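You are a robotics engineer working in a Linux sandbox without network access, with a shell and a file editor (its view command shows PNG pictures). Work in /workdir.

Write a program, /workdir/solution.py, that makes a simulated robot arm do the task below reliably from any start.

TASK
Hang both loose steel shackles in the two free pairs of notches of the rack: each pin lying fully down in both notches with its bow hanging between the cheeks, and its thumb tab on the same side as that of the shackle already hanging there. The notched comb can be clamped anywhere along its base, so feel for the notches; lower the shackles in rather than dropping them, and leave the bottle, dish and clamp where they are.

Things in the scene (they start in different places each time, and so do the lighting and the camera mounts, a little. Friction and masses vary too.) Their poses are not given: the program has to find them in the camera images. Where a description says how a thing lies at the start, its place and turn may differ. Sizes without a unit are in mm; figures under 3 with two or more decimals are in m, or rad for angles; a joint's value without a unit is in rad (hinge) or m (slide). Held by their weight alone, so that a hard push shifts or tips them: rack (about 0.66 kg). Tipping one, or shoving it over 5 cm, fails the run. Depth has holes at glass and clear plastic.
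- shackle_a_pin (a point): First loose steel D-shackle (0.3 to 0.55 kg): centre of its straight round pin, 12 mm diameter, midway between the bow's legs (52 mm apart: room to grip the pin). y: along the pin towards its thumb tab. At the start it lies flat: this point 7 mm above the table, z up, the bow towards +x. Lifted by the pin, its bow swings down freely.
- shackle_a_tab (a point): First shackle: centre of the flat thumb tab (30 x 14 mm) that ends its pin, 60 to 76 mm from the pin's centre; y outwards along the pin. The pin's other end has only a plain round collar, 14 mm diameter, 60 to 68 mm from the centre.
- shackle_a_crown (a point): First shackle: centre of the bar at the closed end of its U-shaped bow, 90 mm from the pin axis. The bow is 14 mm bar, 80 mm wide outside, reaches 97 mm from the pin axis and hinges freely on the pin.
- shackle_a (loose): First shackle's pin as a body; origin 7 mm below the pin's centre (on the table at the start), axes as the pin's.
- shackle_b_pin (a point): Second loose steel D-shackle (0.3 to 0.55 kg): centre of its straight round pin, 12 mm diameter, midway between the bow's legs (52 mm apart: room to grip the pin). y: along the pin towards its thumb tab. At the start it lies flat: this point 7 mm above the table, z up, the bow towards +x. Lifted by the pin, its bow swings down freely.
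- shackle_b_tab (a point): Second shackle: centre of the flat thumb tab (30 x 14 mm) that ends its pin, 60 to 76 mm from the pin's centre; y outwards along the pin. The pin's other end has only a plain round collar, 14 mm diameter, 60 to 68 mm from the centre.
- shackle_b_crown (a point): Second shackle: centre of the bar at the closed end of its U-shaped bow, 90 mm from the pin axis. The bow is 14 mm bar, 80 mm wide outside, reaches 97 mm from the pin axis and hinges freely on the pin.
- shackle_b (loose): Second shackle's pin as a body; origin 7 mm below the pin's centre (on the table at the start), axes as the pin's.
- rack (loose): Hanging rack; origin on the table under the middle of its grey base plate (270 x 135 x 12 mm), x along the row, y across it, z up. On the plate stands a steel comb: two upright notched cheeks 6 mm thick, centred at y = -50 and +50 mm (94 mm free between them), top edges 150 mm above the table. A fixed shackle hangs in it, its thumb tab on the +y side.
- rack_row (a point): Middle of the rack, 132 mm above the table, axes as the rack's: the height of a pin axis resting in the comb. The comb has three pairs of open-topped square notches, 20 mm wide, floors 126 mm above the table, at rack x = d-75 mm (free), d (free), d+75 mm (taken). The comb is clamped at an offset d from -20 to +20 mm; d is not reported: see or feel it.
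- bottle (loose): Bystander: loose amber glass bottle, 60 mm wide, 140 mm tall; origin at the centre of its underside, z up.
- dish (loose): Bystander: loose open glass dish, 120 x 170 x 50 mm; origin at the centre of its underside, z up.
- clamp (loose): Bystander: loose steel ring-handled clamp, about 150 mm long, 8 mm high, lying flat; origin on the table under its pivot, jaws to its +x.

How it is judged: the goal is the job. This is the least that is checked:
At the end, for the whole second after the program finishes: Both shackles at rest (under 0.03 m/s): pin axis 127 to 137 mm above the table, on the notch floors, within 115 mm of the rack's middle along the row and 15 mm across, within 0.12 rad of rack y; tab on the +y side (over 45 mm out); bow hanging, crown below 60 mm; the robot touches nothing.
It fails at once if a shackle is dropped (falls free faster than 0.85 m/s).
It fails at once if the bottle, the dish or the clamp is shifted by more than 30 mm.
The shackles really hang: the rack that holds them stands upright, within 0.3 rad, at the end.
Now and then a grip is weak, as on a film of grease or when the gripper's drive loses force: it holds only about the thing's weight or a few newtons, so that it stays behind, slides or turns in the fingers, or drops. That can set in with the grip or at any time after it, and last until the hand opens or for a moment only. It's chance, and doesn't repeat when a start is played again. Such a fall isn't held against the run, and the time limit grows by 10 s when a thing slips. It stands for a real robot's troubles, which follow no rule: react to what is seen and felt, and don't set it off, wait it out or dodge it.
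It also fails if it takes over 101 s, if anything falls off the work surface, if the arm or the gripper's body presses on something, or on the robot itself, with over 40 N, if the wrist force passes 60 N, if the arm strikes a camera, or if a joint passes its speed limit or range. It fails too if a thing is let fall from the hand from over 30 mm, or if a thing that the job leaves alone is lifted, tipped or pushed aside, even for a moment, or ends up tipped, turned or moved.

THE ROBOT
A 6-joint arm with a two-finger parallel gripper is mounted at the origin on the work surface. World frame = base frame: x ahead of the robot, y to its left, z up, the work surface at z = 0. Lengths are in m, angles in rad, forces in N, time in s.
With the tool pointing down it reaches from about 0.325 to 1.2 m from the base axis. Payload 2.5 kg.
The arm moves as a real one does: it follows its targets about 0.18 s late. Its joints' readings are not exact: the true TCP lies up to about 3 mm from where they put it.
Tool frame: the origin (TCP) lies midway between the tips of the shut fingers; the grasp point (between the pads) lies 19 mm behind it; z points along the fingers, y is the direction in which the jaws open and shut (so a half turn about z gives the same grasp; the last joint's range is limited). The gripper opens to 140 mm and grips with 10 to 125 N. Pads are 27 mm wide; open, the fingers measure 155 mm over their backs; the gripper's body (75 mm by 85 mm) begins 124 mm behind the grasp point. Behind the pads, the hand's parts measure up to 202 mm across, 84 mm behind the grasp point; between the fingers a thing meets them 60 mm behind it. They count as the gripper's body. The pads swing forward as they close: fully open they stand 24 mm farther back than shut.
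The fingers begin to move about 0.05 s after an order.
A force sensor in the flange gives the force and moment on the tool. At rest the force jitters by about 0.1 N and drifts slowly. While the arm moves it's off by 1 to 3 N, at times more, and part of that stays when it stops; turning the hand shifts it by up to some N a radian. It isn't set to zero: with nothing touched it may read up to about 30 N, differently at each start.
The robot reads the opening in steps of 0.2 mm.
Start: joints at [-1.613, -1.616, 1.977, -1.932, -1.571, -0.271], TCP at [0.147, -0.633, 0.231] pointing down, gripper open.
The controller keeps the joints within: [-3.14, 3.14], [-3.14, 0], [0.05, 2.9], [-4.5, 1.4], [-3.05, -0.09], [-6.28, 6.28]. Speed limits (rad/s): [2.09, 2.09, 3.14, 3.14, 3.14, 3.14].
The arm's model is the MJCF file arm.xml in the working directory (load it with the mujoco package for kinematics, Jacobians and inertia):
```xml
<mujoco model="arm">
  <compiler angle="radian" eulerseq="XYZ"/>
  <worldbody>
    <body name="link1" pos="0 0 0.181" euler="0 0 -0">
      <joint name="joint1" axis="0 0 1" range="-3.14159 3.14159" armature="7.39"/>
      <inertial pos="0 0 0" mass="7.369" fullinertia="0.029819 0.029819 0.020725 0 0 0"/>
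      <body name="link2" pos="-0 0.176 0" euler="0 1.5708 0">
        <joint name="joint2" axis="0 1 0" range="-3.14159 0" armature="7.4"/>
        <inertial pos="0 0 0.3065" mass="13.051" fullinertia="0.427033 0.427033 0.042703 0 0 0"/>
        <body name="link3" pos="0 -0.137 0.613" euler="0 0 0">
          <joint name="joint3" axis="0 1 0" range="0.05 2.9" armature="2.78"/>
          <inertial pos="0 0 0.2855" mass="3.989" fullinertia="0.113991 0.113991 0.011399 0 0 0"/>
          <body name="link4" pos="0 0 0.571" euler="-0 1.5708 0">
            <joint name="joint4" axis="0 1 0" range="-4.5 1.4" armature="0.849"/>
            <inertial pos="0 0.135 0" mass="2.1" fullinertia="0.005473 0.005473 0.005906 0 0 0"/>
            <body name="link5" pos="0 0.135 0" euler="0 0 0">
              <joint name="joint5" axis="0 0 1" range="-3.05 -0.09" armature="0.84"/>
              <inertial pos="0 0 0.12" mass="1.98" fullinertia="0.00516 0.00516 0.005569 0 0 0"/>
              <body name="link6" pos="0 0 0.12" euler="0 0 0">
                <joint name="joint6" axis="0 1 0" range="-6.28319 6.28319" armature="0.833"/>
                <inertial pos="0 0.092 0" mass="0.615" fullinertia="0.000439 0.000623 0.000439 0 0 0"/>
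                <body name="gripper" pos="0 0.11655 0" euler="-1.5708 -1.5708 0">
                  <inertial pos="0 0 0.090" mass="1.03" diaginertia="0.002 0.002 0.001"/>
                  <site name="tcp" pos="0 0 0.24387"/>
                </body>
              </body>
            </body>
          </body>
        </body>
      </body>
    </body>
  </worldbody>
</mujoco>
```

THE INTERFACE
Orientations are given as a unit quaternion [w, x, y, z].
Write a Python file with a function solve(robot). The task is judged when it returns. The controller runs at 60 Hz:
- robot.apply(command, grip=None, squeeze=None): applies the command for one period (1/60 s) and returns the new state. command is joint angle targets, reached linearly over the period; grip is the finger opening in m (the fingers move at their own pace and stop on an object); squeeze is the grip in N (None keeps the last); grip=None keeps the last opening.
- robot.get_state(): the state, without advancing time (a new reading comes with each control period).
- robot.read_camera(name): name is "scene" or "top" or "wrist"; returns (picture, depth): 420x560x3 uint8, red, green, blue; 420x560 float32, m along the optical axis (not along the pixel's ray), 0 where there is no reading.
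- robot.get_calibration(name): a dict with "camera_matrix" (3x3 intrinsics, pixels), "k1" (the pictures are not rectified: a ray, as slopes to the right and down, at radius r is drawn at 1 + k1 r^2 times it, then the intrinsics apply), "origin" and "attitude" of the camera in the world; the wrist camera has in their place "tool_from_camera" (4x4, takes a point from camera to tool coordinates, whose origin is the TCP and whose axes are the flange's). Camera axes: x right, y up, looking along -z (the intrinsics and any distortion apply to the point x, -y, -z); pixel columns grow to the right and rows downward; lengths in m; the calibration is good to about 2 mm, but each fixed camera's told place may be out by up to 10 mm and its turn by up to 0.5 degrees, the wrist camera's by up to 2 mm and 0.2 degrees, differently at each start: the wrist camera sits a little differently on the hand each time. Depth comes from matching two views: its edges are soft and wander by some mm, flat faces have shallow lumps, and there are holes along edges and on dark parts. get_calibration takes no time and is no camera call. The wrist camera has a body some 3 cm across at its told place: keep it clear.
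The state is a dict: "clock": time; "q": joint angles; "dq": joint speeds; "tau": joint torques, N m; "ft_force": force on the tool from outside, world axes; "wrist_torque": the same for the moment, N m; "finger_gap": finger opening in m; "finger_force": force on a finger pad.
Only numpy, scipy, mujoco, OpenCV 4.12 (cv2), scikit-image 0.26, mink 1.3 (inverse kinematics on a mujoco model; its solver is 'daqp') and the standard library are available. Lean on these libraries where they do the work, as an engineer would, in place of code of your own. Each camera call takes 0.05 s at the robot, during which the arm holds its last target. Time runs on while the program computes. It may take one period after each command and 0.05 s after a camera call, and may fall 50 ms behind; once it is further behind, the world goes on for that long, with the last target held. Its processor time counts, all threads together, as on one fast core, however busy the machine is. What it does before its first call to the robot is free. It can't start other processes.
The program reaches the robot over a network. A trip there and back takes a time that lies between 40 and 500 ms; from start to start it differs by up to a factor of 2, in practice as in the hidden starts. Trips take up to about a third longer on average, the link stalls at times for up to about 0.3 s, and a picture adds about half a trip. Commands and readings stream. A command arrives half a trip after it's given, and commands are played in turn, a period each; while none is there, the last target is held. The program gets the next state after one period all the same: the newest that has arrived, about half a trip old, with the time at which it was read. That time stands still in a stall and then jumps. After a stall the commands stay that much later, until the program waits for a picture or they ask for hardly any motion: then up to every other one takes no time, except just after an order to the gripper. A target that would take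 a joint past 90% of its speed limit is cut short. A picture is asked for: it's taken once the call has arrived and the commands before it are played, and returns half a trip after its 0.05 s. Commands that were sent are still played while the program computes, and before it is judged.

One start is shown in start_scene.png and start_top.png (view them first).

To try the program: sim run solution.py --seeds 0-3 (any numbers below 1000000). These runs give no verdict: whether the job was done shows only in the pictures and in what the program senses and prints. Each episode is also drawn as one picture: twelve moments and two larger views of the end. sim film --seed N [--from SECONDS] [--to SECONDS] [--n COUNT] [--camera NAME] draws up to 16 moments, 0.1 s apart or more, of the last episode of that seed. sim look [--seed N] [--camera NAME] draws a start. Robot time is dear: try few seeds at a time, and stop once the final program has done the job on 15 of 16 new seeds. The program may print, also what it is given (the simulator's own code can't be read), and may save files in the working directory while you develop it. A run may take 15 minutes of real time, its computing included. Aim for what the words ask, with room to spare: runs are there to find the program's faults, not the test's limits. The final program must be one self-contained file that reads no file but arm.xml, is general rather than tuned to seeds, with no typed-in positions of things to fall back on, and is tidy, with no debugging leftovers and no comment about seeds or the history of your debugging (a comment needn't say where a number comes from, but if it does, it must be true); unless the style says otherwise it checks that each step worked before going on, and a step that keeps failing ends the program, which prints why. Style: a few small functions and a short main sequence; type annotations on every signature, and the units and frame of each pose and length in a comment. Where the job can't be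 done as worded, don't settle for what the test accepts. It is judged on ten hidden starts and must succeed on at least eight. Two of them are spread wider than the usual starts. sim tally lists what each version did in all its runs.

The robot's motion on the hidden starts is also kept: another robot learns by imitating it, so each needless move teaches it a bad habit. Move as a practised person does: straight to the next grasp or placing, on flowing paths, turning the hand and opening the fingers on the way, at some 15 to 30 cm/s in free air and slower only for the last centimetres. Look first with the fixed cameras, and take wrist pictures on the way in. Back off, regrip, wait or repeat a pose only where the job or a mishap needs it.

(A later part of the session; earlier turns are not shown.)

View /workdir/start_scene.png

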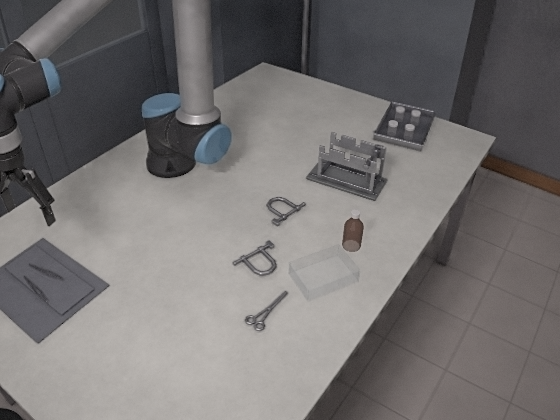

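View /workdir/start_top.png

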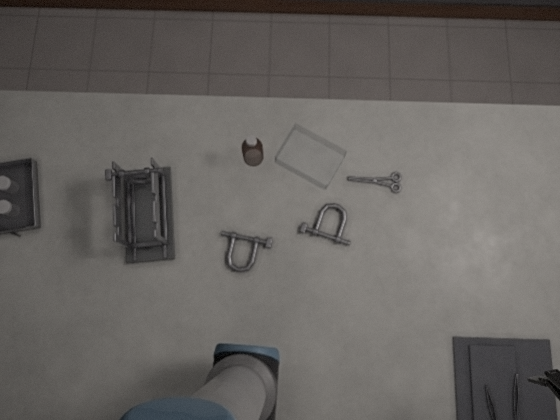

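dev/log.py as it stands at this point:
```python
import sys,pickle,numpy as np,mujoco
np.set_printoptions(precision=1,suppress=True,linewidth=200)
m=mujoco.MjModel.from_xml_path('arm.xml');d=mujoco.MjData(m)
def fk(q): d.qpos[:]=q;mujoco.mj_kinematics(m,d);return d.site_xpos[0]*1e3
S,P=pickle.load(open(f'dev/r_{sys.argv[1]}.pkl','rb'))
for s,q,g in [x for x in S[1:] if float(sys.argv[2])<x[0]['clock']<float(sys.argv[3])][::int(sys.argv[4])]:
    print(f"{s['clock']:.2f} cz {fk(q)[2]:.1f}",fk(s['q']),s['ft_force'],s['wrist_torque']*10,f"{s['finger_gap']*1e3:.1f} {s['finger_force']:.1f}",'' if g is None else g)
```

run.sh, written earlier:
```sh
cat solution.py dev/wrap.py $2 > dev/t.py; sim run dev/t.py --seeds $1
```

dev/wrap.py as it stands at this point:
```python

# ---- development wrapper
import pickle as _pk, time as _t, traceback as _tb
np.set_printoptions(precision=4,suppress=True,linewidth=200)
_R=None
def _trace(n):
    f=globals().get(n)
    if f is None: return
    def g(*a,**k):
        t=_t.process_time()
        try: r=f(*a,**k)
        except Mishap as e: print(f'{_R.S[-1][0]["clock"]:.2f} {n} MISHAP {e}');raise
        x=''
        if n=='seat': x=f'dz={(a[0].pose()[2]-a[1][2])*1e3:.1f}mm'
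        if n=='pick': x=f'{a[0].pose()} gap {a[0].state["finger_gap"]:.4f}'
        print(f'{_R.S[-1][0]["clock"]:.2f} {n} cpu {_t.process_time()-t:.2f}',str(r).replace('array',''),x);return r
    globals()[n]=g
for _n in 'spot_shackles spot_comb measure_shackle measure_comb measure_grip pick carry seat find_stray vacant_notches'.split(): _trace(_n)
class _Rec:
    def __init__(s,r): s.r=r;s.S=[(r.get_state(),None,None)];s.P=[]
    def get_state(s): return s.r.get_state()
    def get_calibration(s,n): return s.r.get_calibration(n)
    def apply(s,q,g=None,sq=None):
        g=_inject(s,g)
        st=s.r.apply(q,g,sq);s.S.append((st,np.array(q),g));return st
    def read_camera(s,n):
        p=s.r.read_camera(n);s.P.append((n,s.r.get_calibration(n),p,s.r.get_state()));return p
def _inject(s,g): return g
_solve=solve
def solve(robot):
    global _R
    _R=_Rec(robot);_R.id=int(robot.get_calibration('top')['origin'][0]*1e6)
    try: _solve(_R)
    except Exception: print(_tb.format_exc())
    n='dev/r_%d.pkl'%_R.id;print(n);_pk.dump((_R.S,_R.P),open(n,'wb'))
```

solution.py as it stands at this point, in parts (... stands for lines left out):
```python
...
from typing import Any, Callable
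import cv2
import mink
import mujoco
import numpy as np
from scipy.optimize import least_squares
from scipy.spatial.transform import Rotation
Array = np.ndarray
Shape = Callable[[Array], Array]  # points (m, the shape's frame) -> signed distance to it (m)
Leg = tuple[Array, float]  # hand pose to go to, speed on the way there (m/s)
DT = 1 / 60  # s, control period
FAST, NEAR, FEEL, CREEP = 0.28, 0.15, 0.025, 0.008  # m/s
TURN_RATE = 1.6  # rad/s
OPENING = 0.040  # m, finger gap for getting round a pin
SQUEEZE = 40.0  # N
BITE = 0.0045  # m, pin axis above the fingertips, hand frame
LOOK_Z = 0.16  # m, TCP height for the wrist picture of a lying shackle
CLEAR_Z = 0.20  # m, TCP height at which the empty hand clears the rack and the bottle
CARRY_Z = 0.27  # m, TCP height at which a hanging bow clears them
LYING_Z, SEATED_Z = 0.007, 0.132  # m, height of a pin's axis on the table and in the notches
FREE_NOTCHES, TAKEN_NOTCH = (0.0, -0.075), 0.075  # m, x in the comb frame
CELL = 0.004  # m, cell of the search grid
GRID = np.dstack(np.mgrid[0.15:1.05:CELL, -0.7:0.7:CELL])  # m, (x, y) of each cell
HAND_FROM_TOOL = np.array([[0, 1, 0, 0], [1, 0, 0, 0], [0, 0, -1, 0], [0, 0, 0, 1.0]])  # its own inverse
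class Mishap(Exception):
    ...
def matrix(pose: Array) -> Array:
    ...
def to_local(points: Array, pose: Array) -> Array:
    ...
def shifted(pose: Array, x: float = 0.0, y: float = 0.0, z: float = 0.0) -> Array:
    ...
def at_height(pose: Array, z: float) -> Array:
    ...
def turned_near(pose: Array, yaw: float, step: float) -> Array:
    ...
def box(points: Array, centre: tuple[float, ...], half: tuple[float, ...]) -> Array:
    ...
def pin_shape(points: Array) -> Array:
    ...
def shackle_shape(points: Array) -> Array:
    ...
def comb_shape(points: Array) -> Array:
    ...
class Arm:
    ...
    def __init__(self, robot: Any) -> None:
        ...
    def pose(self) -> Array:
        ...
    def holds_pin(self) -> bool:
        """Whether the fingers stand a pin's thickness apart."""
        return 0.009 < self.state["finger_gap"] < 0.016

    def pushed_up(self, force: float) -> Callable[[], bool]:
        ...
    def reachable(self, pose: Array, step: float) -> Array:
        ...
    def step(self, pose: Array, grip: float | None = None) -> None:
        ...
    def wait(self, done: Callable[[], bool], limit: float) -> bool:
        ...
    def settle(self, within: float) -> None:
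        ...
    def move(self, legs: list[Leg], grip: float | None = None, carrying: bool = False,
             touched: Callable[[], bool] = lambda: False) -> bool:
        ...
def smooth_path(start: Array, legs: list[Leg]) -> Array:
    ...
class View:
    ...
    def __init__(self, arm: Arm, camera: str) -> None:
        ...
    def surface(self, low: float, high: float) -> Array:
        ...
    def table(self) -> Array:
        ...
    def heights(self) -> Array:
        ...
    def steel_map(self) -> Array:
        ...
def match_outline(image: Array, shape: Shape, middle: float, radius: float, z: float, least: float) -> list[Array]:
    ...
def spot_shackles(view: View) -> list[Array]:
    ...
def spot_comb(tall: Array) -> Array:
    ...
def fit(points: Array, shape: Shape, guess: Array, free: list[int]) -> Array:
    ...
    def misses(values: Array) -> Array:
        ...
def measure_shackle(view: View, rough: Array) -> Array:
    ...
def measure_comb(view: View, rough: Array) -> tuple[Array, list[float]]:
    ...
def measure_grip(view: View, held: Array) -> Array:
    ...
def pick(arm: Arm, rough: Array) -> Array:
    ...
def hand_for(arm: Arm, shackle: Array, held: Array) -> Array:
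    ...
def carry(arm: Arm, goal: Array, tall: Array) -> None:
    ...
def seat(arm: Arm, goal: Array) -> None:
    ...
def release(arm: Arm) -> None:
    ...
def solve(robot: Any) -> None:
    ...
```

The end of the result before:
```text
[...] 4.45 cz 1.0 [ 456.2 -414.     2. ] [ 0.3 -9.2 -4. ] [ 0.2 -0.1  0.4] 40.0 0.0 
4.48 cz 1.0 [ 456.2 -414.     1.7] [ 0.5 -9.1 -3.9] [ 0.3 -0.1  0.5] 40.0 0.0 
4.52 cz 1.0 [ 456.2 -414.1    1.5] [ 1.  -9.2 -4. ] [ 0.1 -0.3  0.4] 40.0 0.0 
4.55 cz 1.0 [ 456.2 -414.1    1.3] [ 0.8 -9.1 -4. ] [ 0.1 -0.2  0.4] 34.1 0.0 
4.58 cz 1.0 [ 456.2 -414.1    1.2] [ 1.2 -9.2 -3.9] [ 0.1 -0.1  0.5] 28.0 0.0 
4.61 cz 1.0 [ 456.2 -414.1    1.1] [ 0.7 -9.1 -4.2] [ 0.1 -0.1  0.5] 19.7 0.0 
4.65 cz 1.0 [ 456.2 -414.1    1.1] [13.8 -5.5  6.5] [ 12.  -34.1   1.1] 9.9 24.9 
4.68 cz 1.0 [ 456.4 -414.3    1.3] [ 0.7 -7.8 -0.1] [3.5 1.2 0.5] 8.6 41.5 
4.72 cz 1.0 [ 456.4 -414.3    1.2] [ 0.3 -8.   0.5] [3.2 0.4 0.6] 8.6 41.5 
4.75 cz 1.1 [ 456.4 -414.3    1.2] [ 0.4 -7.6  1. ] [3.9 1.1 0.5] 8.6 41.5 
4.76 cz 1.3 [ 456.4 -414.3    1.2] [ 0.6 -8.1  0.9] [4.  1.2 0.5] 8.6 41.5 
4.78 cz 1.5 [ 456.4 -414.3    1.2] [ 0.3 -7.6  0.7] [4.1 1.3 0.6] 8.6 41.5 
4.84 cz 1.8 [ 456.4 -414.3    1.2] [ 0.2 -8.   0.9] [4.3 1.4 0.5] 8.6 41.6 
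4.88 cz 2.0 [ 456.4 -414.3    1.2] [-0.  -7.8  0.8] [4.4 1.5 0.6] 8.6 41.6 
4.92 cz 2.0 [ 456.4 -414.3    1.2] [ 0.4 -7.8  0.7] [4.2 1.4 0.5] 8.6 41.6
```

```bash
cd /workdir; sed -i 's/return 0.009 < self/return 0.004 < self/; s/Whether the fingers stand a pin.s thickness apart\./Whether a pin keeps the fingers apart (squeezed at the tips, it reads some mm thinner than it is)./' solution.py; sh dev/run.sh 0-1;  python dev/log.py 342622 4.7 14 5
```

```text
seed 0: ran (7.06 s, 0.35 s of it while the program computed)
  peaks (forces smoothed over 0.04 s; joint_speed as a share of its limit): {'wrist_N': 7.47, 'joint_speed': 0.22}
  printed:
    0.00 spot_comb cpu 0.17 [ 0.61    0.156   0.132  -0.3927  0.      0.    ] 
    0.00 spot_shackles cpu 0.08 [([ 0.507, -0.16 ,  0.007,  0.   ,  0.   ,  0.   ]), ([ 0.5423, -0.3706,  0.007 , -2.7489,  0.    ,  0.    ])] 
    2.87 measure_shackle cpu 0.03 [ 0.5389 -0.3669  0.0064 -2.7283  0.      0.    ] 
    4.82 pick cpu 0.38 [0.     0.     0.0045 0.     0.     0.    ] [ 0.5388 -0.3669  0.002  -2.7283 -0.0001 -0.0002] gap 0.0097
    5.64 carry MISHAP the shackle slipped out of the fingers
    Traceback (most recent call last):
      File "/workdir/dev/t.py", line 435, in solve
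        try: _solve(_R)
             ~~~~~~^^^^
      File "/workdir/dev/t.py", line 395, in solve
        carry(arm, hand_for(arm, shifted(comb, free[0]), held), tall)
        ~~~~~^^^^^^^^^^^^^^^^^^^^^^^^^^^^^^^^^^^^^^^^^^^^^^^^^^^^^^^^
      File "/workdir/dev/t.py", line 413, in g
        try: r=f(*a,**k)
               ~^^^^^^^^
      File "/workdir/dev/t.py", line 361, in carry
        arm.move([(lifted, NEAR), (at_height(lifted + share * (over - lifted), CARRY_Z), FAST), (over, FAST)],
        ~~~~~~~~^^^^^^^^^^^^^^^^^^^^^^^^^^^^^^^^^^^^^^^^^^^^^^^^^^^^^^^^^^^^^^^^^^^^^^^^^^^^^^^^^^^^^^^^^^^^^^
      File "/workdir/dev/t.py", line 169, in move
        raise Mishap("the shackle slipped out of the fingers")
    program.Mishap: the shackle slipped out of the fingers
    
    dev/r_342622.pkl
seed 1: ran (26.63 s, 0.66 s of it while the program computed)
  peaks (forces smoothed over 0.04 s; joint_speed as a share of its limit): {'wrist_N': 18.34, 'joint_speed': 0.64}
  printed:
    0.00 spot_comb cpu 0.17 [0.626  0.304  0.132  0.2618 0.     0.    ] 
    0.00 spot_shackles cpu 0.08 [([ 0.451, -0.404,  0.007,  0.   ,  0.   ,  0.   ]), ([ 0.5047, -0.1006,  0.007 ,  3.0107,  0.    ,  0.    ])] 
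    2.58 measure_shackle cpu 0.04 [ 0.4564 -0.4143  0.0054  0.0274  0.      0.    ] 
    4.67 pick cpu 0.38 [0.     0.     0.0045 3.1416 0.     0.    ] [ 0.4563 -0.4143  0.001  -3.1142  0.     -0.0001] gap 0.0099
    8.65 carry cpu 0.32 None 
    8.91 measure_comb cpu 0.04 (([0.6252, 0.2899, 0.1304, 0.317 , 0.    , 0.    ]), [0.0, -0.075]) 
    8.91 measure_grip cpu 0.01 [-0.0016 -0.0004  0.0046  3.1416 -0.0033  0.    ] 
    12.12 seat cpu 0.22 None dz=0.2mm
    15.07 measure_shackle cpu 0.03 [ 0.5096 -0.1085  0.0058  3.0219  0.      0.    ] 
    17.17 pick cpu 0.38 [0.     0.     0.0045 6.2832 0.     0.    ] [ 0.5096 -0.1085  0.0014  3.0219  0.      0.0001] gap 0.0086
    20.12 carry cpu 0.21 None 
    20.40 measure_comb cpu 0.04 (([0.6224, 0.2881, 0.1298, 0.3037, 0.    , 0.    ]), [-0.075]) 
    20.40 measure_grip cpu 0.02 [-0.0016 -0.0004  0.0052  6.2832 -0.0194  0.    ] 
    23.50 seat cpu 0.19 None dz=1.4mm
    24.92 measure_comb cpu 0.05 (([0.6211, 0.2904, 0.1303, 0.2819, 0.    , 0.    ]), []) 
    dev/r_337035.pkl
seed 0 drawn, picture: /workdir/pics/film_17_0.png
seed 1 drawn, picture: /workdir/pics/film_17_1.png
2 run
4.71 cz 1.9 [ 538.8 -366.8    2.5] [  3.5   9.2 -15.2] [3.  0.4 0.8] 35.9 0.0 
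4.79 cz 1.9 [ 538.9 -366.9    2.1] [  3.5   9.2 -15.4] [2.9 0.5 0.9] 15.5 0.0 
4.87 cz 1.9 [ 539.1 -367.1    2.2] [ 2.3 10.9 -9.3] [8.3 4.5 0.2] 8.6 41.2 
4.96 cz 2.3 [ 539.1 -367.1    2.2] [ 2.  11.5 -8.3] [10.2  6.   0.2] 8.6 41.3 
5.03 cz 4.9 [ 539.1 -367.1    2.2] [  2.9  10.3 -10.7] [6.2 2.2 0.1] 8.6 41.2 
5.12 cz 11.6 [ 539.1 -367.1    2.2] [  3.2   9.9 -11.6] [ 5.   1.3 -0. ] 8.6 41.1 
5.20 cz 22.1 [ 538.9 -366.8    2.4] [  3.6   8.8 -19.2] [ 2.1 -0.6  1.2] 8.6 40.4 
5.29 cz 34.4 [ 538.6 -366.6    4.8] [  3.8   8.5 -19.4] [1.8 0.7 1.2] 8.6 39.8 
5.38 cz 46.9 [ 538.7 -366.7   10.5] [ 3.   9.8 -4.3] [2.4 2.4 0.9] 3.9 7.3 
5.46 cz 57.7 [ 538.8 -366.9   19.5] [  2.9   8.9 -15.9] [3.1 0.4 0.9] 0.0 0.0 
5.53 cz 64.4 [ 538.9 -366.9   29.2] [  4.    9.  -15.4] [3.1 0.2 0.9] 0.0 0.0 
5.62 cz 66.9 [ 539.  -367.    41.8] [  3.    9.9 -15.3] [3.  0.4 0.8] 0.0 0.0
```

View /workdir/pics/film_17_1.png

```bash
cd /workdir; python dev/log.py 337035 4.7 13 5;python dev/log.py 337035 20.4 24.5 4; python dev/log.py 342622 5.15 5.45 1
```

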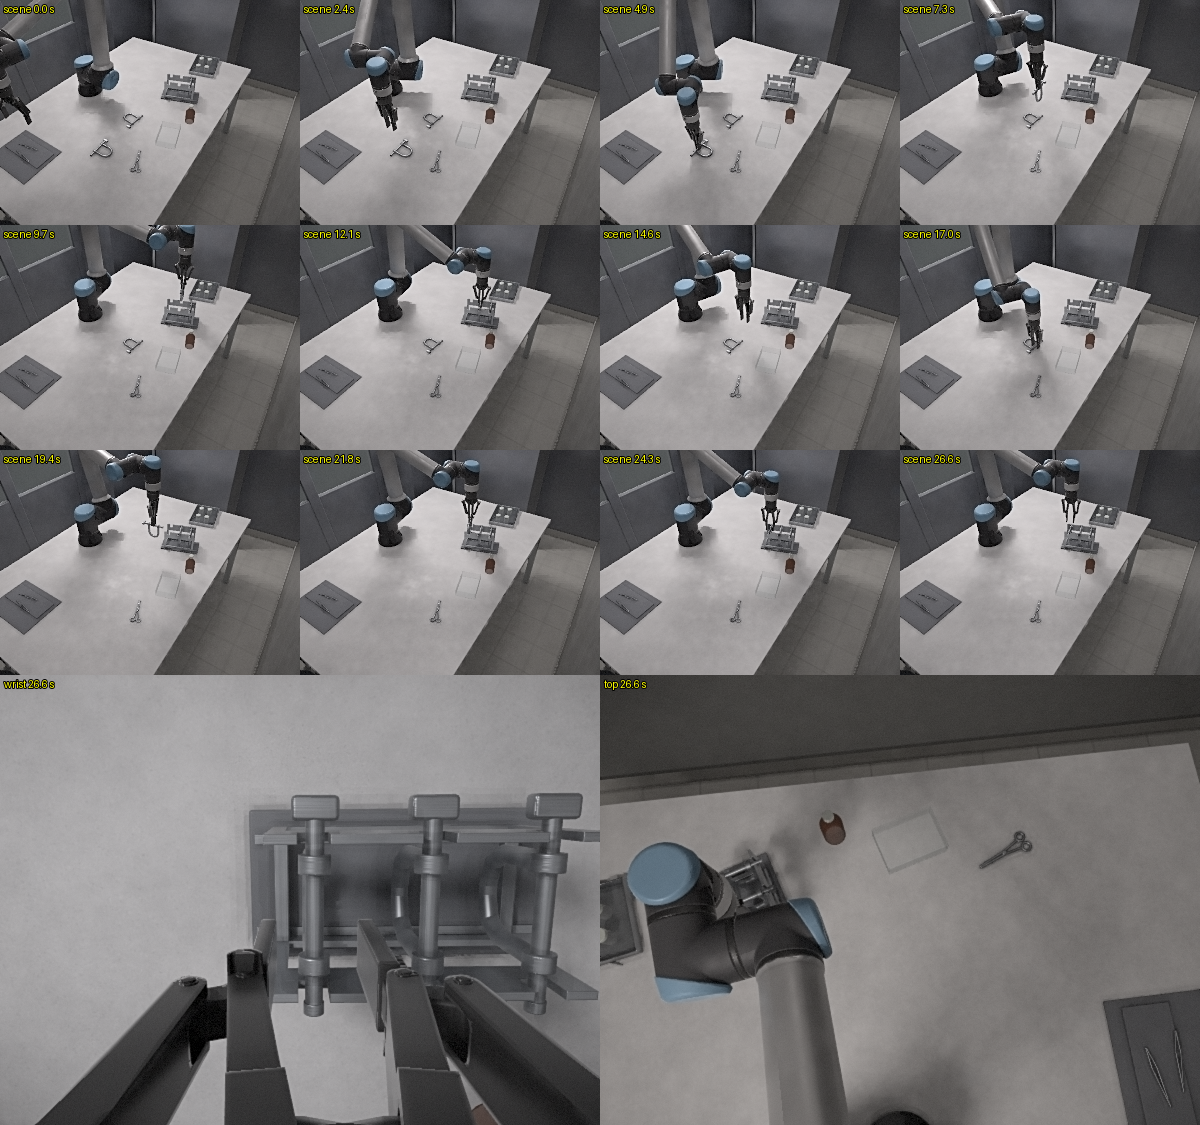

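```text
4.72 cz 0.9 [ 456.5 -414.5    1.1] [ 0.4 -8.   0.2] [3.2 0.8 0.7] 8.6 41.5 
4.77 cz 1.5 [ 456.5 -414.5    1.1] [ 0.3 -7.4  0.7] [4.  1.2 0.7] 8.6 41.6 
4.88 cz 4.9 [ 456.5 -414.5    1.1] [ 0.  -7.8  0.8] [4.4 1.6 0.6] 8.6 41.6 
4.96 cz 12.4 [ 456.5 -414.5    1.1] [ 0.  -8.2  0.3] [3.2 0.9 0.6] 8.6 41.5 
5.04 cz 23.5 [ 456.4 -414.3    1.3] [ 0.5 -9.1 -6.7] [-0.8 -0.7  0.3] 8.6 40.9 
5.12 cz 35.9 [ 456.2 -414.     2.6] [ 1.  -9.1 -7.1] [-0.5 -0.8  0.3] 8.6 40.9 
5.20 cz 48.4 [ 456.1 -413.9    6.4] [ 0.8 -8.9 -7.8] [-0.2 -1.2  0.4] 8.6 40.9 
5.28 cz 60.9 [ 456.1 -413.9   12.7] [ 1.6 -9.4 -8. ] [ 0.1 -1.1  0.6] 8.6 40.9 
5.38 cz 73.4 [ 456.2 -414.    25.8] [ 0.6 -9.8 -8.4] [-0.1 -1.3  0.5] 8.6 40.9 
5.47 cz 85.9 [ 456.3 -414.2   37.5] [ 0.7 -9.  -7.3] [ 0.2 -1.2  0.7] 8.6 40.9 
5.54 cz 98.3 [ 456.4 -414.2   48.4] [ 2.4 -9.1 -6.4] [ 0.  -1.2  0.5] 8.6 40.9 
5.62 cz 110.8 [ 456.4 -414.3   60.8] [ 0.5 -8.4 -7.3] [-0.2 -1.3  0.5] 8.6 40.9 
5.72 cz 123.2 [ 456.4 -414.1   74.5] [ 0.3 -9.1 -8.9] [-0.3 -1.5  0.6] 8.6 40.8 
5.80 cz 135.6 [ 456.6 -413.2   86.9] [ 1.4 -9.8 -9. ] [-1.7 -1.4  0.4] 8.6 40.7 
5.88 cz 148.0 [ 457.5 -409.4   99.3] [ -0.3 -10.4  -9.3] [-2.9  2.4  0.5] 8.6 40.7 
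5.96 cz 160.4 [ 459.2 -402.   110.6] [ -1.4 -11.   -9.3] [-3.3  3.1  0.5] 8.6 40.8 
6.04 cz 172.7 [ 462.4 -388.9  123. ] [  0.2 -11.3  -7.5] [-2.2  2.1  0.6] 8.6 40.8 
6.13 cz 185.1 [ 466.9 -370.6  136.7] [ 1.8 -8.7 -9. ] [-0.9 -0.5  0.5] 8.6 40.7 
6.20 cz 197.5 [ 470.4 -356.1  146.6] [ 0.5 -8.  -7.8] [-0.4 -1.4  0.4] 8.6 40.7 
6.28 cz 209.9 [ 474.9 -337.3  159. ] [ 1.6 -9.4 -8.4] [-0.1 -1.5  0.5] 8.6 40.8 
6.38 cz 222.2 [ 479.9 -316.3  172.6] [-0.4 -8.1 -8.8] [-0.1 -0.3  0.4] 8.6 40.8 
6.46 cz 234.6 [ 484.4 -297.1  185. ] [ 0.6 -9.3 -9.4] [-0.3  0.7  0.4] 8.6 40.8 
6.55 cz 246.9 [ 489.4 -276.   198.5] [ 0.2 -7.6 -7.4] [-0.3  0.8  0.4] 8.6 40.8 
6.62 cz 258.0 [ 493.5 -258.7  209.7] [ 1.6 -8.9 -9.1] [-0.2  0.2  0.5] 8.6 40.8 
6.70 cz 265.7 [ 497.6 -241.4  220.8] [ -1.2 -12.1  -7.5] [-0.  -0.4  0.5] 8.6 40.8 
6.79 cz 269.2 [ 502.7 -220.2  234.4] [ 0.1 -9.1 -9.9] [-0.1 -0.8  0.4] 8.6 40.8 
6.88 cz 270.0 [ 507.7 -198.9  247.3] [ 1.7 -9.2 -8.5] [-0.5 -0.1  0.4] 8.6 40.8 
6.95 cz 270.0 [ 511.6 -183.   255.4] [-1.3 -8.8 -7.1] [-0.7  0.1  0.5] 8.6 40.8 
7.05 cz 270.0 [ 517.5 -158.1  263.8] [ 1.9 -9.3 -8.2] [-0.7  0.4  0.5] 8.6 40.8 
7.12 cz 270.0 [ 522.1 -138.6  267. ] [ 0.  -7.3 -6.2] [-0.5  0.4  0.4] 8.6 40.8 
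7.21 cz 270.0 [ 527.3 -116.3  268.6] [ 0.1 -9.3 -9.3] [-0.2  0.   0.3] 8.6 40.8 
7.30 cz 270.0 [533.1 -91.5 269.3] [  0.8 -11.   -9.3] [-0.2 -0.3  0.4] 8.6 40.8 
7.38 cz 270.0 [538.4 -68.9 269.5] [-0.2 -9.6 -8. ] [-0.1 -0.2  0.3] 8.6 40.8 
7.44 cz 270.0 [542.1 -53.  269.5] [ 1.  -8.4 -6.9] [-0.1 -0.2  0.2] 8.6 40.8 
7.54 cz 270.0 [548.5 -25.8 269.6] [-0.3 -9.4 -7.8] [-0.2  0.1  0.4] 8.6 40.8 
7.62 cz 270.0 [553.3  -5.4 269.6] [-0.1 -9.5 -9.5] [-0.2  0.3  0.4] 8.6 40.8 
7.71 cz 270.0 [559.2  19.5 269.6] [ 1.5 -9.4 -8.1] [-0.2 -0.   0.5] 8.6 40.8 
7.79 cz 270.0 [564.5  42.2 269.6] [ -0.3 -10.4  -6.5] [-0.2  0.   0.4] 8.6 40.8 
7.87 cz 270.0 [569.4  62.6 269.7] [ 0.1 -8.7 -8.7] [-0.1  0.   0.4] 8.6 40.8 
7.97 cz 270.0 [575.8  89.8 269.7] [ 2.3 -8.1 -7.9] [-0.2 -0.1  0.3] 8.6 40.8 
8.05 cz 270.0 [581.1 112.4 269.7] [-0.1 -7.2 -9.7] [-0.3 -0.   0.4] 8.6 40.8 
8.10 cz 270.0 [584.4 126.1 269.7] [-0.  -8.5 -7.5] [-0.1  0.1  0.3] 8.6 40.8 
8.22 cz 270.0 [591.8 157.8 269.7] [  1.7  -7.6 -10.2] [-0.1 -0.1  0.3] 8.6 40.8 
8.30 cz 270.0 [597.2 180.5 269.7] [ 0.  -7.2 -6.9] [-0.3 -0.   0.3] 8.6 40.8 
8.37 cz 270.0 [601.5 198.7 269.8] [ 0.5 -8.6 -7.3] [-0.2 -0.1  0.2] 8.6 40.8 
8.46 cz 270.0 [607.4 223.6 269.8] [ 1.8 -8.7 -9. ] [-0.1  0.1  0.2] 8.6 40.8 
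8.55 cz 270.0 [613.2 248.3 269.8] [ 1.  -7.3 -8.4] [ 0.8 -0.2  0.3] 8.6 40.8 
8.63 cz 270.0 [618.  268.9 269.7] [ 1.4 -6.8 -8.3] [ 2.4 -0.5  0.3] 8.6 40.8 
8.70 cz 270.0 [621.  282.3 269.7] [ 1.9 -7.1 -9.3] [ 3.3 -0.8  0.4] 8.6 40.8 
8.80 cz 270.0 [623.9 295.4 269.6] [ 2.  -7.6 -8.7] [ 3.  -1.   0.3] 8.6 40.8 
8.85 cz 270.0 [624.6 299.  269.5] [ 2.  -8.1 -8.2] [ 2.1 -0.8  0.3] 8.6 40.8 
9.28 cz 270.0 [625.7 303.9 269.5] [ 1.7 -8.6 -8.4] [-0.1 -0.1  0.3] 8.6 40.8 
9.37 cz 269.4 [625.7 303.9 269.5] [ 1.8 -8.9 -8.2] [-0.1 -0.1  0.3] 8.6 40.8 
9.43 cz 266.3 [625.7 303.9 269.5] [ 1.8 -8.7 -8.4] [-0.4  0.1  0.4] 8.6 40.8 
9.53 cz 259.4 [625.7 303.9 269.5] [ 1.3 -9.  -8.4] [-0.2 -0.1  0.3] 8.6 40.8 
9.61 cz 249.3 [625.7 303.8 269.3] [ 1.3 -8.5 -7.9] [0.2 0.1 0.3] 8.6 40.8 
9.68 cz 237.6 [625.7 303.4 268.3] [ 2.  -8.3 -7.7] [0.3 0.  0.3] 8.6 40.8 
9.78 cz 225.6 [625.5 301.5 264. ] [ 1.1 -8.5 -6.4] [ 0.6 -0.   0.3] 8.6 40.8 
9.87 cz 213.2 [625.1 298.2 256.1] [ 2.4 -8.6 -7. ] [ 0.1 -0.   0.2] 8.6 40.8 
9.95 cz 200.7 [624.6 294.8 246.4] [ 1.5 -8.7 -8.3] [-0.6 -0.1  0.1] 8.6 40.8 
10.03 cz 188.2 [624.2 292.  235.2] [ 2.1 -9.2 -8. ] [-1.1  0.   0.2] 8.6 40.8 
10.11 cz 176.2 [624.  290.4 224.6] [ 1.8 -8.7 -7. ] [-0.9  0.1  0.3] 8.6 40.8 
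10.19 cz 166.2 [623.8 289.6 212.4] [ 1.8 -7.5 -6.8] [-0.7  0.1  0.4] 8.6 40.8 
10.28 cz 159.7 [623.8 289.2 198.7] [ 3.1 -9.6 -7.8] [-0.5  0.1  0.1] 8.6 40.8 
10.37 cz 156.3 [623.7 289.1 186.5] [ 2.  -9.  -7.9] [-0.4 -0.2  0.2] 8.6 40.8 
10.45 cz 154.0 [623.6 289.  175.3] [ 1.8 -8.2 -7.3] [-0.3 -0.2  0.3] 8.6 40.8 
10.53 cz 152.0 [623.5 289.  167.3] [ 1.4 -9.4 -9.2] [-0.5 -0.   0.2] 8.6 40.8 
10.62 cz 149.9 [623.4 288.9 160.4] [ 2.6 -8.4 -9.4] [-0.4 -0.   0.2] 8.6 40.8 
10.68 cz 147.8 [623.4 288.9 157.5] [ 1.2 -8.9 -8.6] [-0.4  0.1  0.4] 8.6 40.8 
10.78 cz 145.7 [623.4 288.9 154. ] [ 1.4 -8.2 -8.5] [-0.3  0.   0.2] 8.6 40.8 
10.86 cz 143.6 [623.5 288.9 151.6] [ 1.7 -8.  -7.8] [-0.3 -0.1  0.2] 8.6 40.8 
10.95 cz 141.5 [623.5 288.9 149.3] [ 2.1 -7.9 -7.7] [-0.4 -0.2  0.4] 8.6 40.8 
11.03 cz 139.5 [623.5 288.9 147.3] [ 1.6 -8.5 -8. ] [-0.2 -0.   0.4] 8.6 40.8 
11.12 cz 137.4 [623.5 289.  145.1] [ 1.9 -8.5 -8. ] [-0.4 -0.   0.3] 8.6 40.8 
11.18 cz 135.3 [623.5 288.9 143.6] [ 1.6 -8.7 -8. ] [-0.4 -0.1  0.3] 8.6 40.8 
11.28 cz 133.2 [623.5 289.  141.1] [ 1.6 -8.1 -8.2] [-0.5  0.   0.2] 8.6 40.8 
11.36 cz 131.2 [623.5 288.9 139. ] [ 2.1 -8.3 -7.9] [-0.3 -0.   0.3] 8.6 40.8 
11.45 cz 129.5 [623.5 288.9 136.7] [ 2.  -8.8 -8.4] [-0.5 -0.   0.3] 8.6 40.8 
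11.53 cz 128.3 [623.5 289.  134.6] [ 2.  -9.2 -8.1] [-0.4  0.   0.3] 8.6 40.8 
11.62 cz 127.5 [623.5 288.9 132.6] [ 1.1 -8.5 -8.5] [-0.3 -0.1  0.3] 8.6 40.8 
11.70 cz 126.8 [623.5 288.9 130.7] [ 1.4 -8.8 -8.7] [-0.4 -0.   0.2] 8.6 40.8 
11.78 cz 126.2 [623.5 288.9 129.3] [ 1.9 -8.2 -8.4] [-0.4 -0.   0.2] 8.6 40.8 
11.86 cz 125.5 [623.5 288.9 128.1] [ 1.4 -8.5 -8. ] [-0.4 -0.   0.2] 8.6 40.8 
11.95 cz 124.8 [623.5 288.9 127.1] [ 1.6 -8.9 -8. ] [-0.4 -0.   0.2] 8.6 40.8 
12.03 cz 124.2 [623.5 288.9 126.5] [ 2.1 -9.  -8.2] [-0.4  0.2  0.3] 8.6 40.8 
12.12 cz 123.5 [623.7 289.  125.9] [ 0.6 -8.8 -1.3] [-1.7  4.   0.2] 8.6 41.3 
12.20 cz 125.9 [624.1 289.1 125.7] [-0.4 -8.7  4. ] [-2.2  7.4  0.3] 8.6 41.8 
12.28 cz 125.9 [624.4 289.1 125.5] [-1.4 -9.2 10.1] [-2.8 11.   0.2] 8.6 42.3 
12.37 cz 125.9 [624.5 289.1 125.4] [ 2.  -8.7 -3.9] [ 0.1 -0.8  0.2] 14.6 0.0 
12.43 cz 125.9 [623.8 289.  125.3] [ 1.5 -9.  -3.7] [-0.1  0.2  0.2] 31.0 0.0 
12.53 cz 126.6 [623.7 289.  125.6] [ 1.5 -8.6 -3.7] [ 0.  -0.1  0.3] 40.0 0.0 
12.60 cz 129.9 [623.7 289.  125.8] [ 1.6 -8.6 -3.4] [0.  0.1 0.4] 40.0 0.0 
12.68 cz 137.4 [623.7 289.  125.8] [ 2.  -8.3 -3.4] [-0.   0.   0.3] 40.0 0.0 
12.78 cz 148.5 [623.6 289.  126.1] [ 1.6 -8.4 -3.8] [-0.1 -0.1  0.1] 40.0 0.0 
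12.86 cz 160.9 [623.5 288.9 127.7] [ 1.5 -8.4 -4.6] [0.  0.  0.3] 40.0 0.0 
12.94 cz 173.3 [623.5 288.9 131.9] [ 2.5 -8.  -4.4] [-0.1  0.1  0.2] 40.0 0.0 
20.77 cz 270.0 [553.7 266.4 269.5] [-3.2 -3.3 -7.8] [-1.2  0.3  0.6] 8.6 40.8 
20.82 cz 269.9 [553.7 266.4 269.6] [-3.3 -3.1 -7.9] [-1.1  0.1  0.6] 8.6 40.8 
20.90 cz 268.9 [553.7 266.4 269.6] [-3.2 -3.7 -8.1] [-1.2  0.1  0.6] 8.6 40.8 
20.97 cz 266.0 [553.7 266.4 269.6] [-3.  -3.1 -8. ] [-1.1  0.2  0.6] 8.6 40.8 
21.03 cz 260.3 [553.7 266.5 269.5] [-3.6 -3.2 -8.1] [-1.2  0.4  0.5] 8.6 40.8 
21.10 cz 252.1 [553.7 266.5 269.4] [-3.4 -3.4 -7.7] [-1.1  0.4  0.5] 8.6 40.8 
21.17 cz 242.5 [553.7 266.4 268.6] [-3.5 -3.  -7.6] [-1.2  0.2  0.6] 8.6 40.9 
21.23 cz 232.5 [553.7 266.5 266.5] [-4.  -2.9 -7.6] [-1.2  0.3  0.6] 8.6 40.9 
21.30 cz 222.5 [553.5 266.5 262.3] [-3.1 -2.7 -6.8] [-1.2  0.1  0.5] 8.6 40.9 
21.37 cz 212.5 [553.2 266.5 255.8] [-3.1 -3.3 -7.2] [-1.3  0.1  0.5] 8.6 40.9 
21.43 cz 202.5 [553.  266.6 248.8] [-3.  -3.1 -7.2] [-1.6  0.1  0.5] 8.6 40.9 
21.48 cz 192.5 [552.7 266.6 241. ] [-3.3 -2.8 -8.8] [-1.6  0.1  0.8] 8.6 40.9 
21.55 cz 182.6 [552.4 266.6 231.5] [-4.2 -2.1 -7.5] [-1.9 -0.1  0.5] 8.6 40.8 
21.63 cz 173.3 [552.3 266.6 219.3] [-2.7 -3.4 -7.8] [-1.9  0.1  0.7] 8.6 40.8 
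21.70 cz 165.5 [552.2 266.6 209.3] [-3.2 -3.1 -7. ] [-2.1  0.2  0.8] 8.6 40.8 
21.76 cz 159.9 [552.1 266.6 200.6] [-3.4 -2.9 -7.4] [-1.9  0.1  0.6] 8.6 40.8 
21.83 cz 156.5 [552.1 266.6 189.5] [-3.1 -3.  -7. ] [-1.9  0.1  0.6] 8.6 40.8 
21.90 cz 154.4 [552.  266.6 180.1] [-4.7 -3.7 -8. ] [-1.8 -0.   0.7] 8.6 40.8 
21.97 cz 152.7 [551.9 266.5 171.8] [-3.8 -3.  -9.2] [-1.8 -0.1  0.6] 8.6 40.8 
22.02 cz 151.0 [551.9 266.5 165.8] [-3.7 -2.9 -8.9] [-1.9 -0.   0.5] 8.6 40.8 
22.10 cz 149.3 [551.7 266.5 160.2] [-3.  -2.2 -8.4] [-1.9 -0.   0.5] 8.6 40.8 
22.13 cz 147.7 [551.7 266.5 158.3] [-2.9 -2.3 -9. ] [-1.8  0.   0.6] 8.6 40.8 
22.23 cz 146.0 [551.8 266.5 154.4] [-2.8 -2.8 -8.1] [-1.8 -0.   0.4] 8.6 40.8 
22.29 cz 144.3 [551.8 266.5 152.6] [-3.  -2.8 -7.7] [-1.9 -0.1  0.7] 8.6 40.8 
22.36 cz 142.7 [551.8 266.5 150.7] [-3.4 -3.  -7.8] [-1.9  0.   0.6] 8.6 40.8 
22.43 cz 141.0 [551.9 266.5 148.8] [-3.1 -3.1 -7.8] [-1.9  0.1  0.6] 8.6 40.8 
22.50 cz 139.3 [551.9 266.5 147.1] [-3.9 -3.  -7.5] [-1.8 -0.   0.5] 8.6 40.8 
22.57 cz 137.7 [551.9 266.5 145.4] [-3.2 -2.4 -7.9] [-1.8 -0.   0.6] 8.6 40.8 
22.63 cz 136.0 [551.9 266.5 143.7] [-3.7 -3.2 -7.6] [-1.9 -0.   0.6] 8.6 40.8 
22.70 cz 134.3 [551.9 266.5 142. ] [-3.7 -3.4 -7.7] [-1.9  0.   0.5] 8.6 40.8 
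22.77 cz 132.7 [551.9 266.5 140.4] [-3.4 -2.8 -7.3] [-1.9  0.1  0.5] 8.6 40.8 
22.83 cz 131.0 [551.9 266.5 138.7] [-3.2 -2.6 -7.6] [-1.9  0.   0.6] 8.6 40.8 
22.90 cz 129.5 [551.9 266.5 137. ] [-2.8 -2.6 -7.5] [-1.8  0.   0.5] 8.6 40.8 
22.97 cz 128.3 [551.9 266.5 135.4] [-3.1 -2.3 -7.5] [-1.8  0.1  0.6] 8.6 40.8 
23.03 cz 127.3 [551.9 266.5 133.7] [-3.4 -2.6 -8.2] [-1.7 -0.   0.7] 8.6 40.8 
23.09 cz 126.6 [551.9 266.5 132.3] [-3.7 -2.1 -8.4] [-1.8 -0.1  0.6] 8.6 40.8 
23.17 cz 126.1 [551.9 266.5 130.5] [-2.9 -3.1 -7.9] [-1.7  0.1  0.5] 8.6 40.8 
23.23 cz 125.6 [551.8 266.5 129.3] [-2.8 -2.9 -8. ] [-1.9  0.   0.4] 8.6 40.8 
23.29 cz 125.0 [551.8 266.5 128.1] [-3.1 -2.8 -7.6] [-1.8  0.   0.6] 8.6 40.8 
23.37 cz 124.5 [551.8 266.5 127.1] [-3.6 -3.  -6.9] [-1.8  0.5  0.6] 8.6 40.9 
23.43 cz 124.0 [551.9 266.5 126.5] [-3.9 -2.5 -4.8] [-2.7  1.4  0.3] 8.6 41.1 
23.50 cz 126.1 [552.2 266.6 126.1] [-5.5 -3.1  2.1] [-3.9  6.   0.4] 8.6 41.7 
23.56 cz 126.1 [552.5 266.6 125.9] [-6.2 -3.   6.5] [-4.3  8.9  0.3] 8.6 42.1 
23.62 cz 126.1 [552.8 266.7 125.8] [-6.8 -3.7 11.9] [-4.5 12.   0.5] 8.6 42.5 
23.70 cz 126.1 [553.2 266.8 125.7] [-7.2 -3.  14.7] [-4.  13.7  0.6] 8.6 42.9 
23.75 cz 126.1 [552.8 266.7 125.5] [-3.6 -2.8 -4.3] [-1.4  0.4  0.5] 18.7 0.0 
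23.82 cz 126.2 [552.2 266.6 125.6] [-2.6 -3.2 -3.8] [-1.4  0.2  0.5] 37.3 0.0 
23.87 cz 126.5 [552.2 266.6 125.8] [-3.5 -2.6 -3.7] [-1.3  0.1  0.5] 39.8 0.0 
23.97 cz 128.4 [552.1 266.6 126. ] [-2.9 -2.3 -3.6] [-1.3  0.1  0.7] 40.0 0.0 
24.03 cz 132.7 [552.1 266.6 126.1] [-2.8 -2.9 -3.9] [-1.4  0.   0.5] 40.0 0.0 
24.10 cz 139.7 [552.1 266.6 126.2] [-3.5 -3.1 -3.7] [-1.4  0.2  0.4] 40.0 0.0 
24.17 cz 148.8 [552.  266.6 126.5] [-3.4 -2.4 -4.2] [-1.3  0.2  0.5] 40.0 0.0 
24.23 cz 158.6 [552.  266.5 127.7] [-3.5 -2.7 -4.5] [-1.5  0.2  0.5] 40.0 0.0 
24.30 cz 168.6 [551.9 266.5 130.6] [-2.5 -3.3 -4.3] [-1.4  0.2  0.6] 40.0 0.0 
24.36 cz 178.5 [551.9 266.5 134.9] [-3.2 -3.7 -5.4] [-1.4  0.1  0.5] 40.0 0.0 
24.43 cz 187.3 [552.  266.5 141.7] [-2.6 -3.6 -5.1] [-1.3  0.1  0.5] 40.0 0.0 
5.16 cz 17.5 [ 539.1 -367.1    2.3] [  3.5   8.8 -16.5] [ 2.2 -1.1  0.5] 8.6 40.7 
5.18 cz 19.8 [ 539.  -366.9    2.3] [  4.1   9.  -18.7] [ 2.6 -0.8  1.1] 8.6 40.5 
5.20 cz 22.1 [ 538.9 -366.8    2.4] [  3.6   8.8 -19.2] [ 2.1 -0.6  1.2] 8.6 40.4 
5.22 cz 24.5 [ 538.8 -366.8    2.6] [  4.1   8.6 -18.5] [ 2.1 -0.5  1.1] 8.6 40.4 
5.24 cz 26.9 [ 538.7 -366.7    3.1] [  3.8   8.6 -18.8] [ 2.1 -0.1  1.2] 8.6 40.2 
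5.26 cz 29.4 [ 538.7 -366.7    3.6] [  3.9   8.5 -18.8] [1.9 0.2 1.2] 8.6 40.1 
5.28 cz 31.9 [ 538.7 -366.6    4.1] [  3.6   8.4 -19.3] [1.9 0.4 1.2] 8.6 40.0 
5.29 cz 34.4 [ 538.6 -366.6    4.8] [  3.8   8.5 -19.4] [1.8 0.7 1.2] 8.6 39.8 
5.29 cz 36.9 [ 538.6 -366.6    4.8] [  3.8   8.5 -19.4] [1.8 0.7 1.2] 8.6 39.8 
5.31 cz 39.4 [ 538.6 -366.6    5.7] [  3.9   8.5 -20.2] [1.9 0.9 1.2] 8.6 39.6 
5.33 cz 41.9 [ 538.6 -366.6    6.6] [  3.6   9.1 -20.3] [1.9 1.2 1.2] 8.6 39.4 
5.35 cz 44.4 [ 538.6 -366.6    8.4] [  3.6   9.7 -17.1] [2.5 1.4 0.8] 8.6 38.5 
5.38 cz 46.9 [ 538.7 -366.7   10.5] [ 3.   9.8 -4.3] [2.4 2.4 0.9] 3.9 7.3 
5.38 cz 49.4 [ 538.8 -366.8   11.4] [  4.4   9.1 -14.1] [ 2.  -1.   0.7] 2.1 0.0 
5.39 cz 51.7 [ 538.8 -366.9   12.3] [  3.7   9.6 -16. ] [ 2.1 -0.6  0.9] 1.2 0.0 
5.41 cz 53.9 [ 538.9 -366.9   13.9] [  3.1  10.2 -17.3] [2.8 0.3 0.9] 0.4 0.0 
5.44 cz 55.9 [ 538.8 -366.9   17.5] [  3.1   9.4 -15.8] [3.  0.3 0.9] 0.0 0.0
```

```bash
cd /workdir; sed -i 's/except Exception: print(_tb/except Mishap as e: print("ENDED",e)\n    except Exception: print(_tb/' dev/wrap.py; sh dev/run.sh 0,2,3,4,5,6 | grep -v -E "spot_|drawn"
```

```text
seed 0: ran (25.28 s, 0.67 s of it while the program computed)
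  peaks (forces smoothed over 0.04 s; joint_speed as a share of its limit): {'wrist_N': 17.7, 'joint_speed': 0.28}
  printed:
    2.90 measure_shackle cpu 0.04 [ 0.5386 -0.3667  0.0064 -2.7237  0.      0.    ] 
    4.83 pick cpu 0.35 [0.     0.     0.0045 0.     0.     0.    ] [ 0.5385 -0.3667  0.002  -2.7237 -0.0001 -0.0001] gap 0.0097
    8.05 carry cpu 0.23 None 
    8.29 measure_comb cpu 0.04 (([ 0.6031,  0.1597,  0.1313, -0.3714,  0.    ,  0.    ]), [0.0, -0.075]) 
    8.29 measure_grip cpu 0.01 [ 0.0004  0.0003  0.0047  0.     -0.0199  0.    ] 
    11.43 seat cpu 0.19 None dz=0.4mm
    14.12 measure_shackle cpu 0.03 [ 0.5026 -0.1584  0.0064  0.0342  0.      0.    ] 
    16.09 pick cpu 0.39 [0.     0.     0.0045 0.     0.     0.    ] [ 0.5027 -0.1585  0.0021  0.0342 -0.0001 -0.0001] gap 0.0086
    18.73 carry cpu 0.22 None 
    19.02 measure_comb cpu 0.05 (([ 0.6026,  0.1563,  0.1307, -0.346 ,  0.    ,  0.    ]), [-0.075]) 
    19.02 measure_grip cpu 0.01 [ 0.0006 -0.0002  0.0045  0.     -0.0068  0.    ] 
    22.09 seat cpu 0.20 None dz=0.7mm
    23.63 measure_comb cpu 0.05 (([ 0.6019,  0.158 ,  0.1308, -0.372 ,  0.    ,  0.    ]), []) 
    dev/r_342622.pkl
seed 2: ran (27.08 s, 0.61 s of it while the program computed)
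  peaks (forces smoothed over 0.04 s; joint_speed as a share of its limit): {'wrist_N': 21.83, 'joint_speed': 0.41}
  printed:
    3.22 measure_shackle cpu 0.03 [ 0.53   -0.252   0.007  -0.1966  0.      0.    ] 
    5.40 pick cpu 0.43 [0.     0.     0.0045 3.1416 0.     0.    ] [ 0.53   -0.252   0.0026  2.945  -0.      0.0001] gap 0.0097
    8.55 carry cpu 0.24 None 
    8.83 measure_comb cpu 0.04 (([ 0.6441,  0.2322,  0.1316, -0.2928,  0.    ,  0.    ]), [0.0, -0.075]) 
    8.83 measure_grip cpu 0.01 [-0.     -0.0005  0.0032  3.1416 -0.0144  0.    ] 
    12.27 seat cpu 0.26 None dz=-1.0mm
    15.07 measure_shackle cpu 0.03 [ 0.5128 -0.0594  0.0074  3.0584  0.      0.    ] 
    17.30 pick cpu 0.43 [0.     0.     0.0045 6.2832 0.     0.    ] [ 0.5128 -0.0594  0.0029  3.0584 -0.      0.0001] gap 0.0097
    20.30 carry cpu 0.23 None 
    20.68 measure_comb cpu 0.03 (([ 0.6445,  0.2322,  0.1315, -0.2873,  0.    ,  0.    ]), [-0.075]) 
    20.68 measure_grip cpu 0.01 [ 0.     -0.0006  0.0041  6.2832 -0.0156  0.    ] 
    23.91 seat cpu 0.23 None dz=0.3mm
    25.36 measure_comb cpu 0.04 (([ 0.6454,  0.2342,  0.1317, -0.3235,  0.    ,  0.    ]), []) 
    dev/r_338360.pkl
seed 3: ran (24.67 s, 0.66 s of it while the program computed)
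  peaks (forces smoothed over 0.04 s; joint_speed as a share of its limit): {'wrist_N': 16.31, 'joint_speed': 0.3}
  printed:
    2.80 measure_shackle cpu 0.03 [ 0.5343 -0.3547  0.0073 -3.01    0.      0.    ] 
    4.67 pick cpu 0.34 [0.     0.     0.0045 0.     0.     0.    ] [ 0.5342 -0.3547  0.003  -3.0101 -0.0001 -0.0002] gap 0.0097
    8.10 carry cpu 0.26 None 
    8.37 measure_comb cpu 0.04 (([0.597 , 0.2387, 0.132 , 0.0572, 0.    , 0.    ]), [0.0, -0.075]) 
    8.37 measure_grip cpu 0.01 [-0.0003 -0.0005  0.0044  0.     -0.0181  0.    ] 
    11.46 seat cpu 0.20 None dz=0.3mm
    13.93 measure_shackle cpu 0.04 [ 0.5431 -0.0266  0.0072  0.2423  0.      0.    ] 
    16.09 pick cpu 0.39 [0.     0.     0.0045 0.     0.     0.    ] [ 0.5432 -0.0266  0.0029  0.2422 -0.0002 -0.0001] gap 0.0086
    18.49 carry cpu 0.21 None 
    18.76 measure_comb cpu 0.03 (([0.5964, 0.2389, 0.1315, 0.0476, 0.    , 0.    ]), [-0.075]) 
    18.76 measure_grip cpu 0.02 [-0.0006 -0.0004  0.0043  0.     -0.0065  0.    ] 
    21.74 seat cpu 0.23 None dz=0.6mm
    23.04 measure_comb cpu 0.06 (([0.5971, 0.2407, 0.1321, 0.0187, 0.    , 0.    ]), []) 
    dev/r_366800.pkl
seed 4: ran (25.44 s, 0.64 s of it while the program computed)
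  peaks (forces smoothed over 0.04 s; joint_speed as a share of its limit): {'wrist_N': 13.91, 'joint_speed': 0.39}
  printed:
    2.83 measure_shackle cpu 0.04 [ 0.429  -0.2626  0.0043 -3.0613  0.      0.    ] 
    4.96 pick cpu 0.42 [0.     0.     0.0045 0.     0.     0.    ] [ 0.4289 -0.2626 -0.0001 -3.0613 -0.     -0.0002] gap 0.0099
    8.38 carry cpu 0.26 None 
    8.63 measure_comb cpu 0.04 (([ 0.5969,  0.2673,  0.1289, -0.2897,  0.    ,  0.    ]), [0.0, -0.075]) 
    8.63 measure_grip cpu 0.02 [-0.0002  0.0003  0.0048  0.     -0.0181  0.    ] 
    11.67 seat cpu 0.24 None dz=0.6mm
    14.44 measure_shackle cpu 0.03 [ 0.501  -0.1145  0.0042  0.6435  0.      0.    ] 
    16.38 pick cpu 0.43 [0.     0.     0.0045 0.     0.     0.    ] [ 0.5011 -0.1145 -0.      0.6435 -0.0002 -0.    ] gap 0.0088
    19.27 carry cpu 0.22 None 
    19.48 measure_comb cpu 0.04 (([ 0.5972,  0.2671,  0.1286, -0.305 ,  0.    ,  0.    ]), [-0.075]) 
    19.48 measure_grip cpu 0.02 [-0.0001 -0.0011  0.0046  0.     -0.0052  0.    ] 
    22.49 seat cpu 0.22 None dz=0.7mm
    23.82 measure_comb cpu 0.06 (([ 0.5971,  0.2682,  0.1293, -0.3183,  0.    ,  0.    ]), []) 
    dev/r_354545.pkl
seed 5: ran (26.81 s, 0.57 s of it while the program computed)
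  peaks (forces smoothed over 0.04 s; joint_speed as a share of its limit): {'wrist_N': 23.02, 'joint_speed': 0.66}
  printed:
    2.72 measure_shackle cpu 0.03 [ 0.522  -0.4126  0.0056  2.8496  0.      0.    ] 
    4.76 pick cpu 0.39 [0.     0.     0.0045 6.2832 0.     0.    ] [ 0.522  -0.4126  0.0012  2.8496 -0.0001 -0.    ] gap 0.0097
    8.33 carry cpu 0.29 None 
    8.57 measure_comb cpu 0.04 (([ 0.6423,  0.2166,  0.1304, -0.1855,  0.    ,  0.    ]), [0.0, -0.075]) 
    8.57 measure_grip cpu 0.01 [ 0.0005 -0.0002  0.0043  6.2832 -0.0104  0.    ] 
    11.88 seat cpu 0.26 None dz=-0.0mm
    15.11 measure_shackle cpu 0.03 [ 0.5307 -0.2044  0.0054 -0.777   0.      0.    ] 
    17.24 pick cpu 0.43 [0.     0.     0.0045 3.1416 0.     0.    ] [ 0.5307 -0.2045  0.001   2.3646 -0.      0.    ] gap 0.0099
    20.18 carry cpu 0.23 None 
    20.43 measure_comb cpu 0.04 (([ 0.6395,  0.2078,  0.1298, -0.1482,  0.    ,  0.    ]), [-0.075]) 
    20.43 measure_grip cpu 0.01 [ 0.0002 -0.0011  0.004   3.1416 -0.0138  0.    ] 
    23.64 seat cpu 0.24 None dz=0.1mm
    25.14 measure_comb cpu 0.04 (([ 0.6396,  0.2076,  0.1302, -0.1552,  0.    ,  0.    ]), []) 
    dev/r_342951.pkl
seed 6: ran (26.61 s, 0.63 s of it while the program computed)
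  peaks (forces smoothed over 0.04 s; joint_speed as a share of its limit): {'wrist_N': 24.72, 'joint_speed': 0.57}
  printed:
    2.68 measure_shackle cpu 0.03 [ 0.4176 -0.3913  0.0086  0.3923  0.      0.    ] 
    4.77 pick cpu 0.37 [0.     0.     0.0045 3.1416 0.     0.    ] [ 0.4175 -0.3913  0.0043 -2.7493  0.0001 -0.0001] gap 0.0084
    8.33 carry cpu 0.26 None 
    8.60 measure_comb cpu 0.04 (([ 0.5738,  0.2165,  0.1334, -0.0874,  0.    ,  0.    ]), [0.0, -0.075]) 
    8.60 measure_grip cpu 0.01 [ 0.0004 -0.0007  0.0035  3.1416 -0.0099  0.    ] 
    11.97 seat cpu 0.28 None dz=-0.8mm
    14.43 measure_shackle cpu 0.04 [0.5924 0.0194 0.0088 2.9059 0.     0.    ] 
    16.72 pick cpu 0.37 [0.     0.     0.0045 6.2832 0.     0.    ] [0.5924 0.0194 0.0044 2.9059 0.     0.0001] gap 0.0084
    20.02 carry cpu 0.24 None 
    20.33 measure_comb cpu 0.04 (([ 0.5744,  0.2186,  0.1328, -0.0999,  0.    ,  0.    ]), [-0.075]) 
    20.33 measure_grip cpu 0.02 [ 0.0002 -0.0016 -0.0003  6.2832 -0.0101  0.    ] 
    23.51 seat cpu 0.24 None dz=0.4mm
    24.91 measure_comb cpu 0.05 (([ 0.5743,  0.2212,  0.133 , -0.129 ,  0.    ,  0.    ]), []) 
    dev/r_332993.pkl
6 run
```

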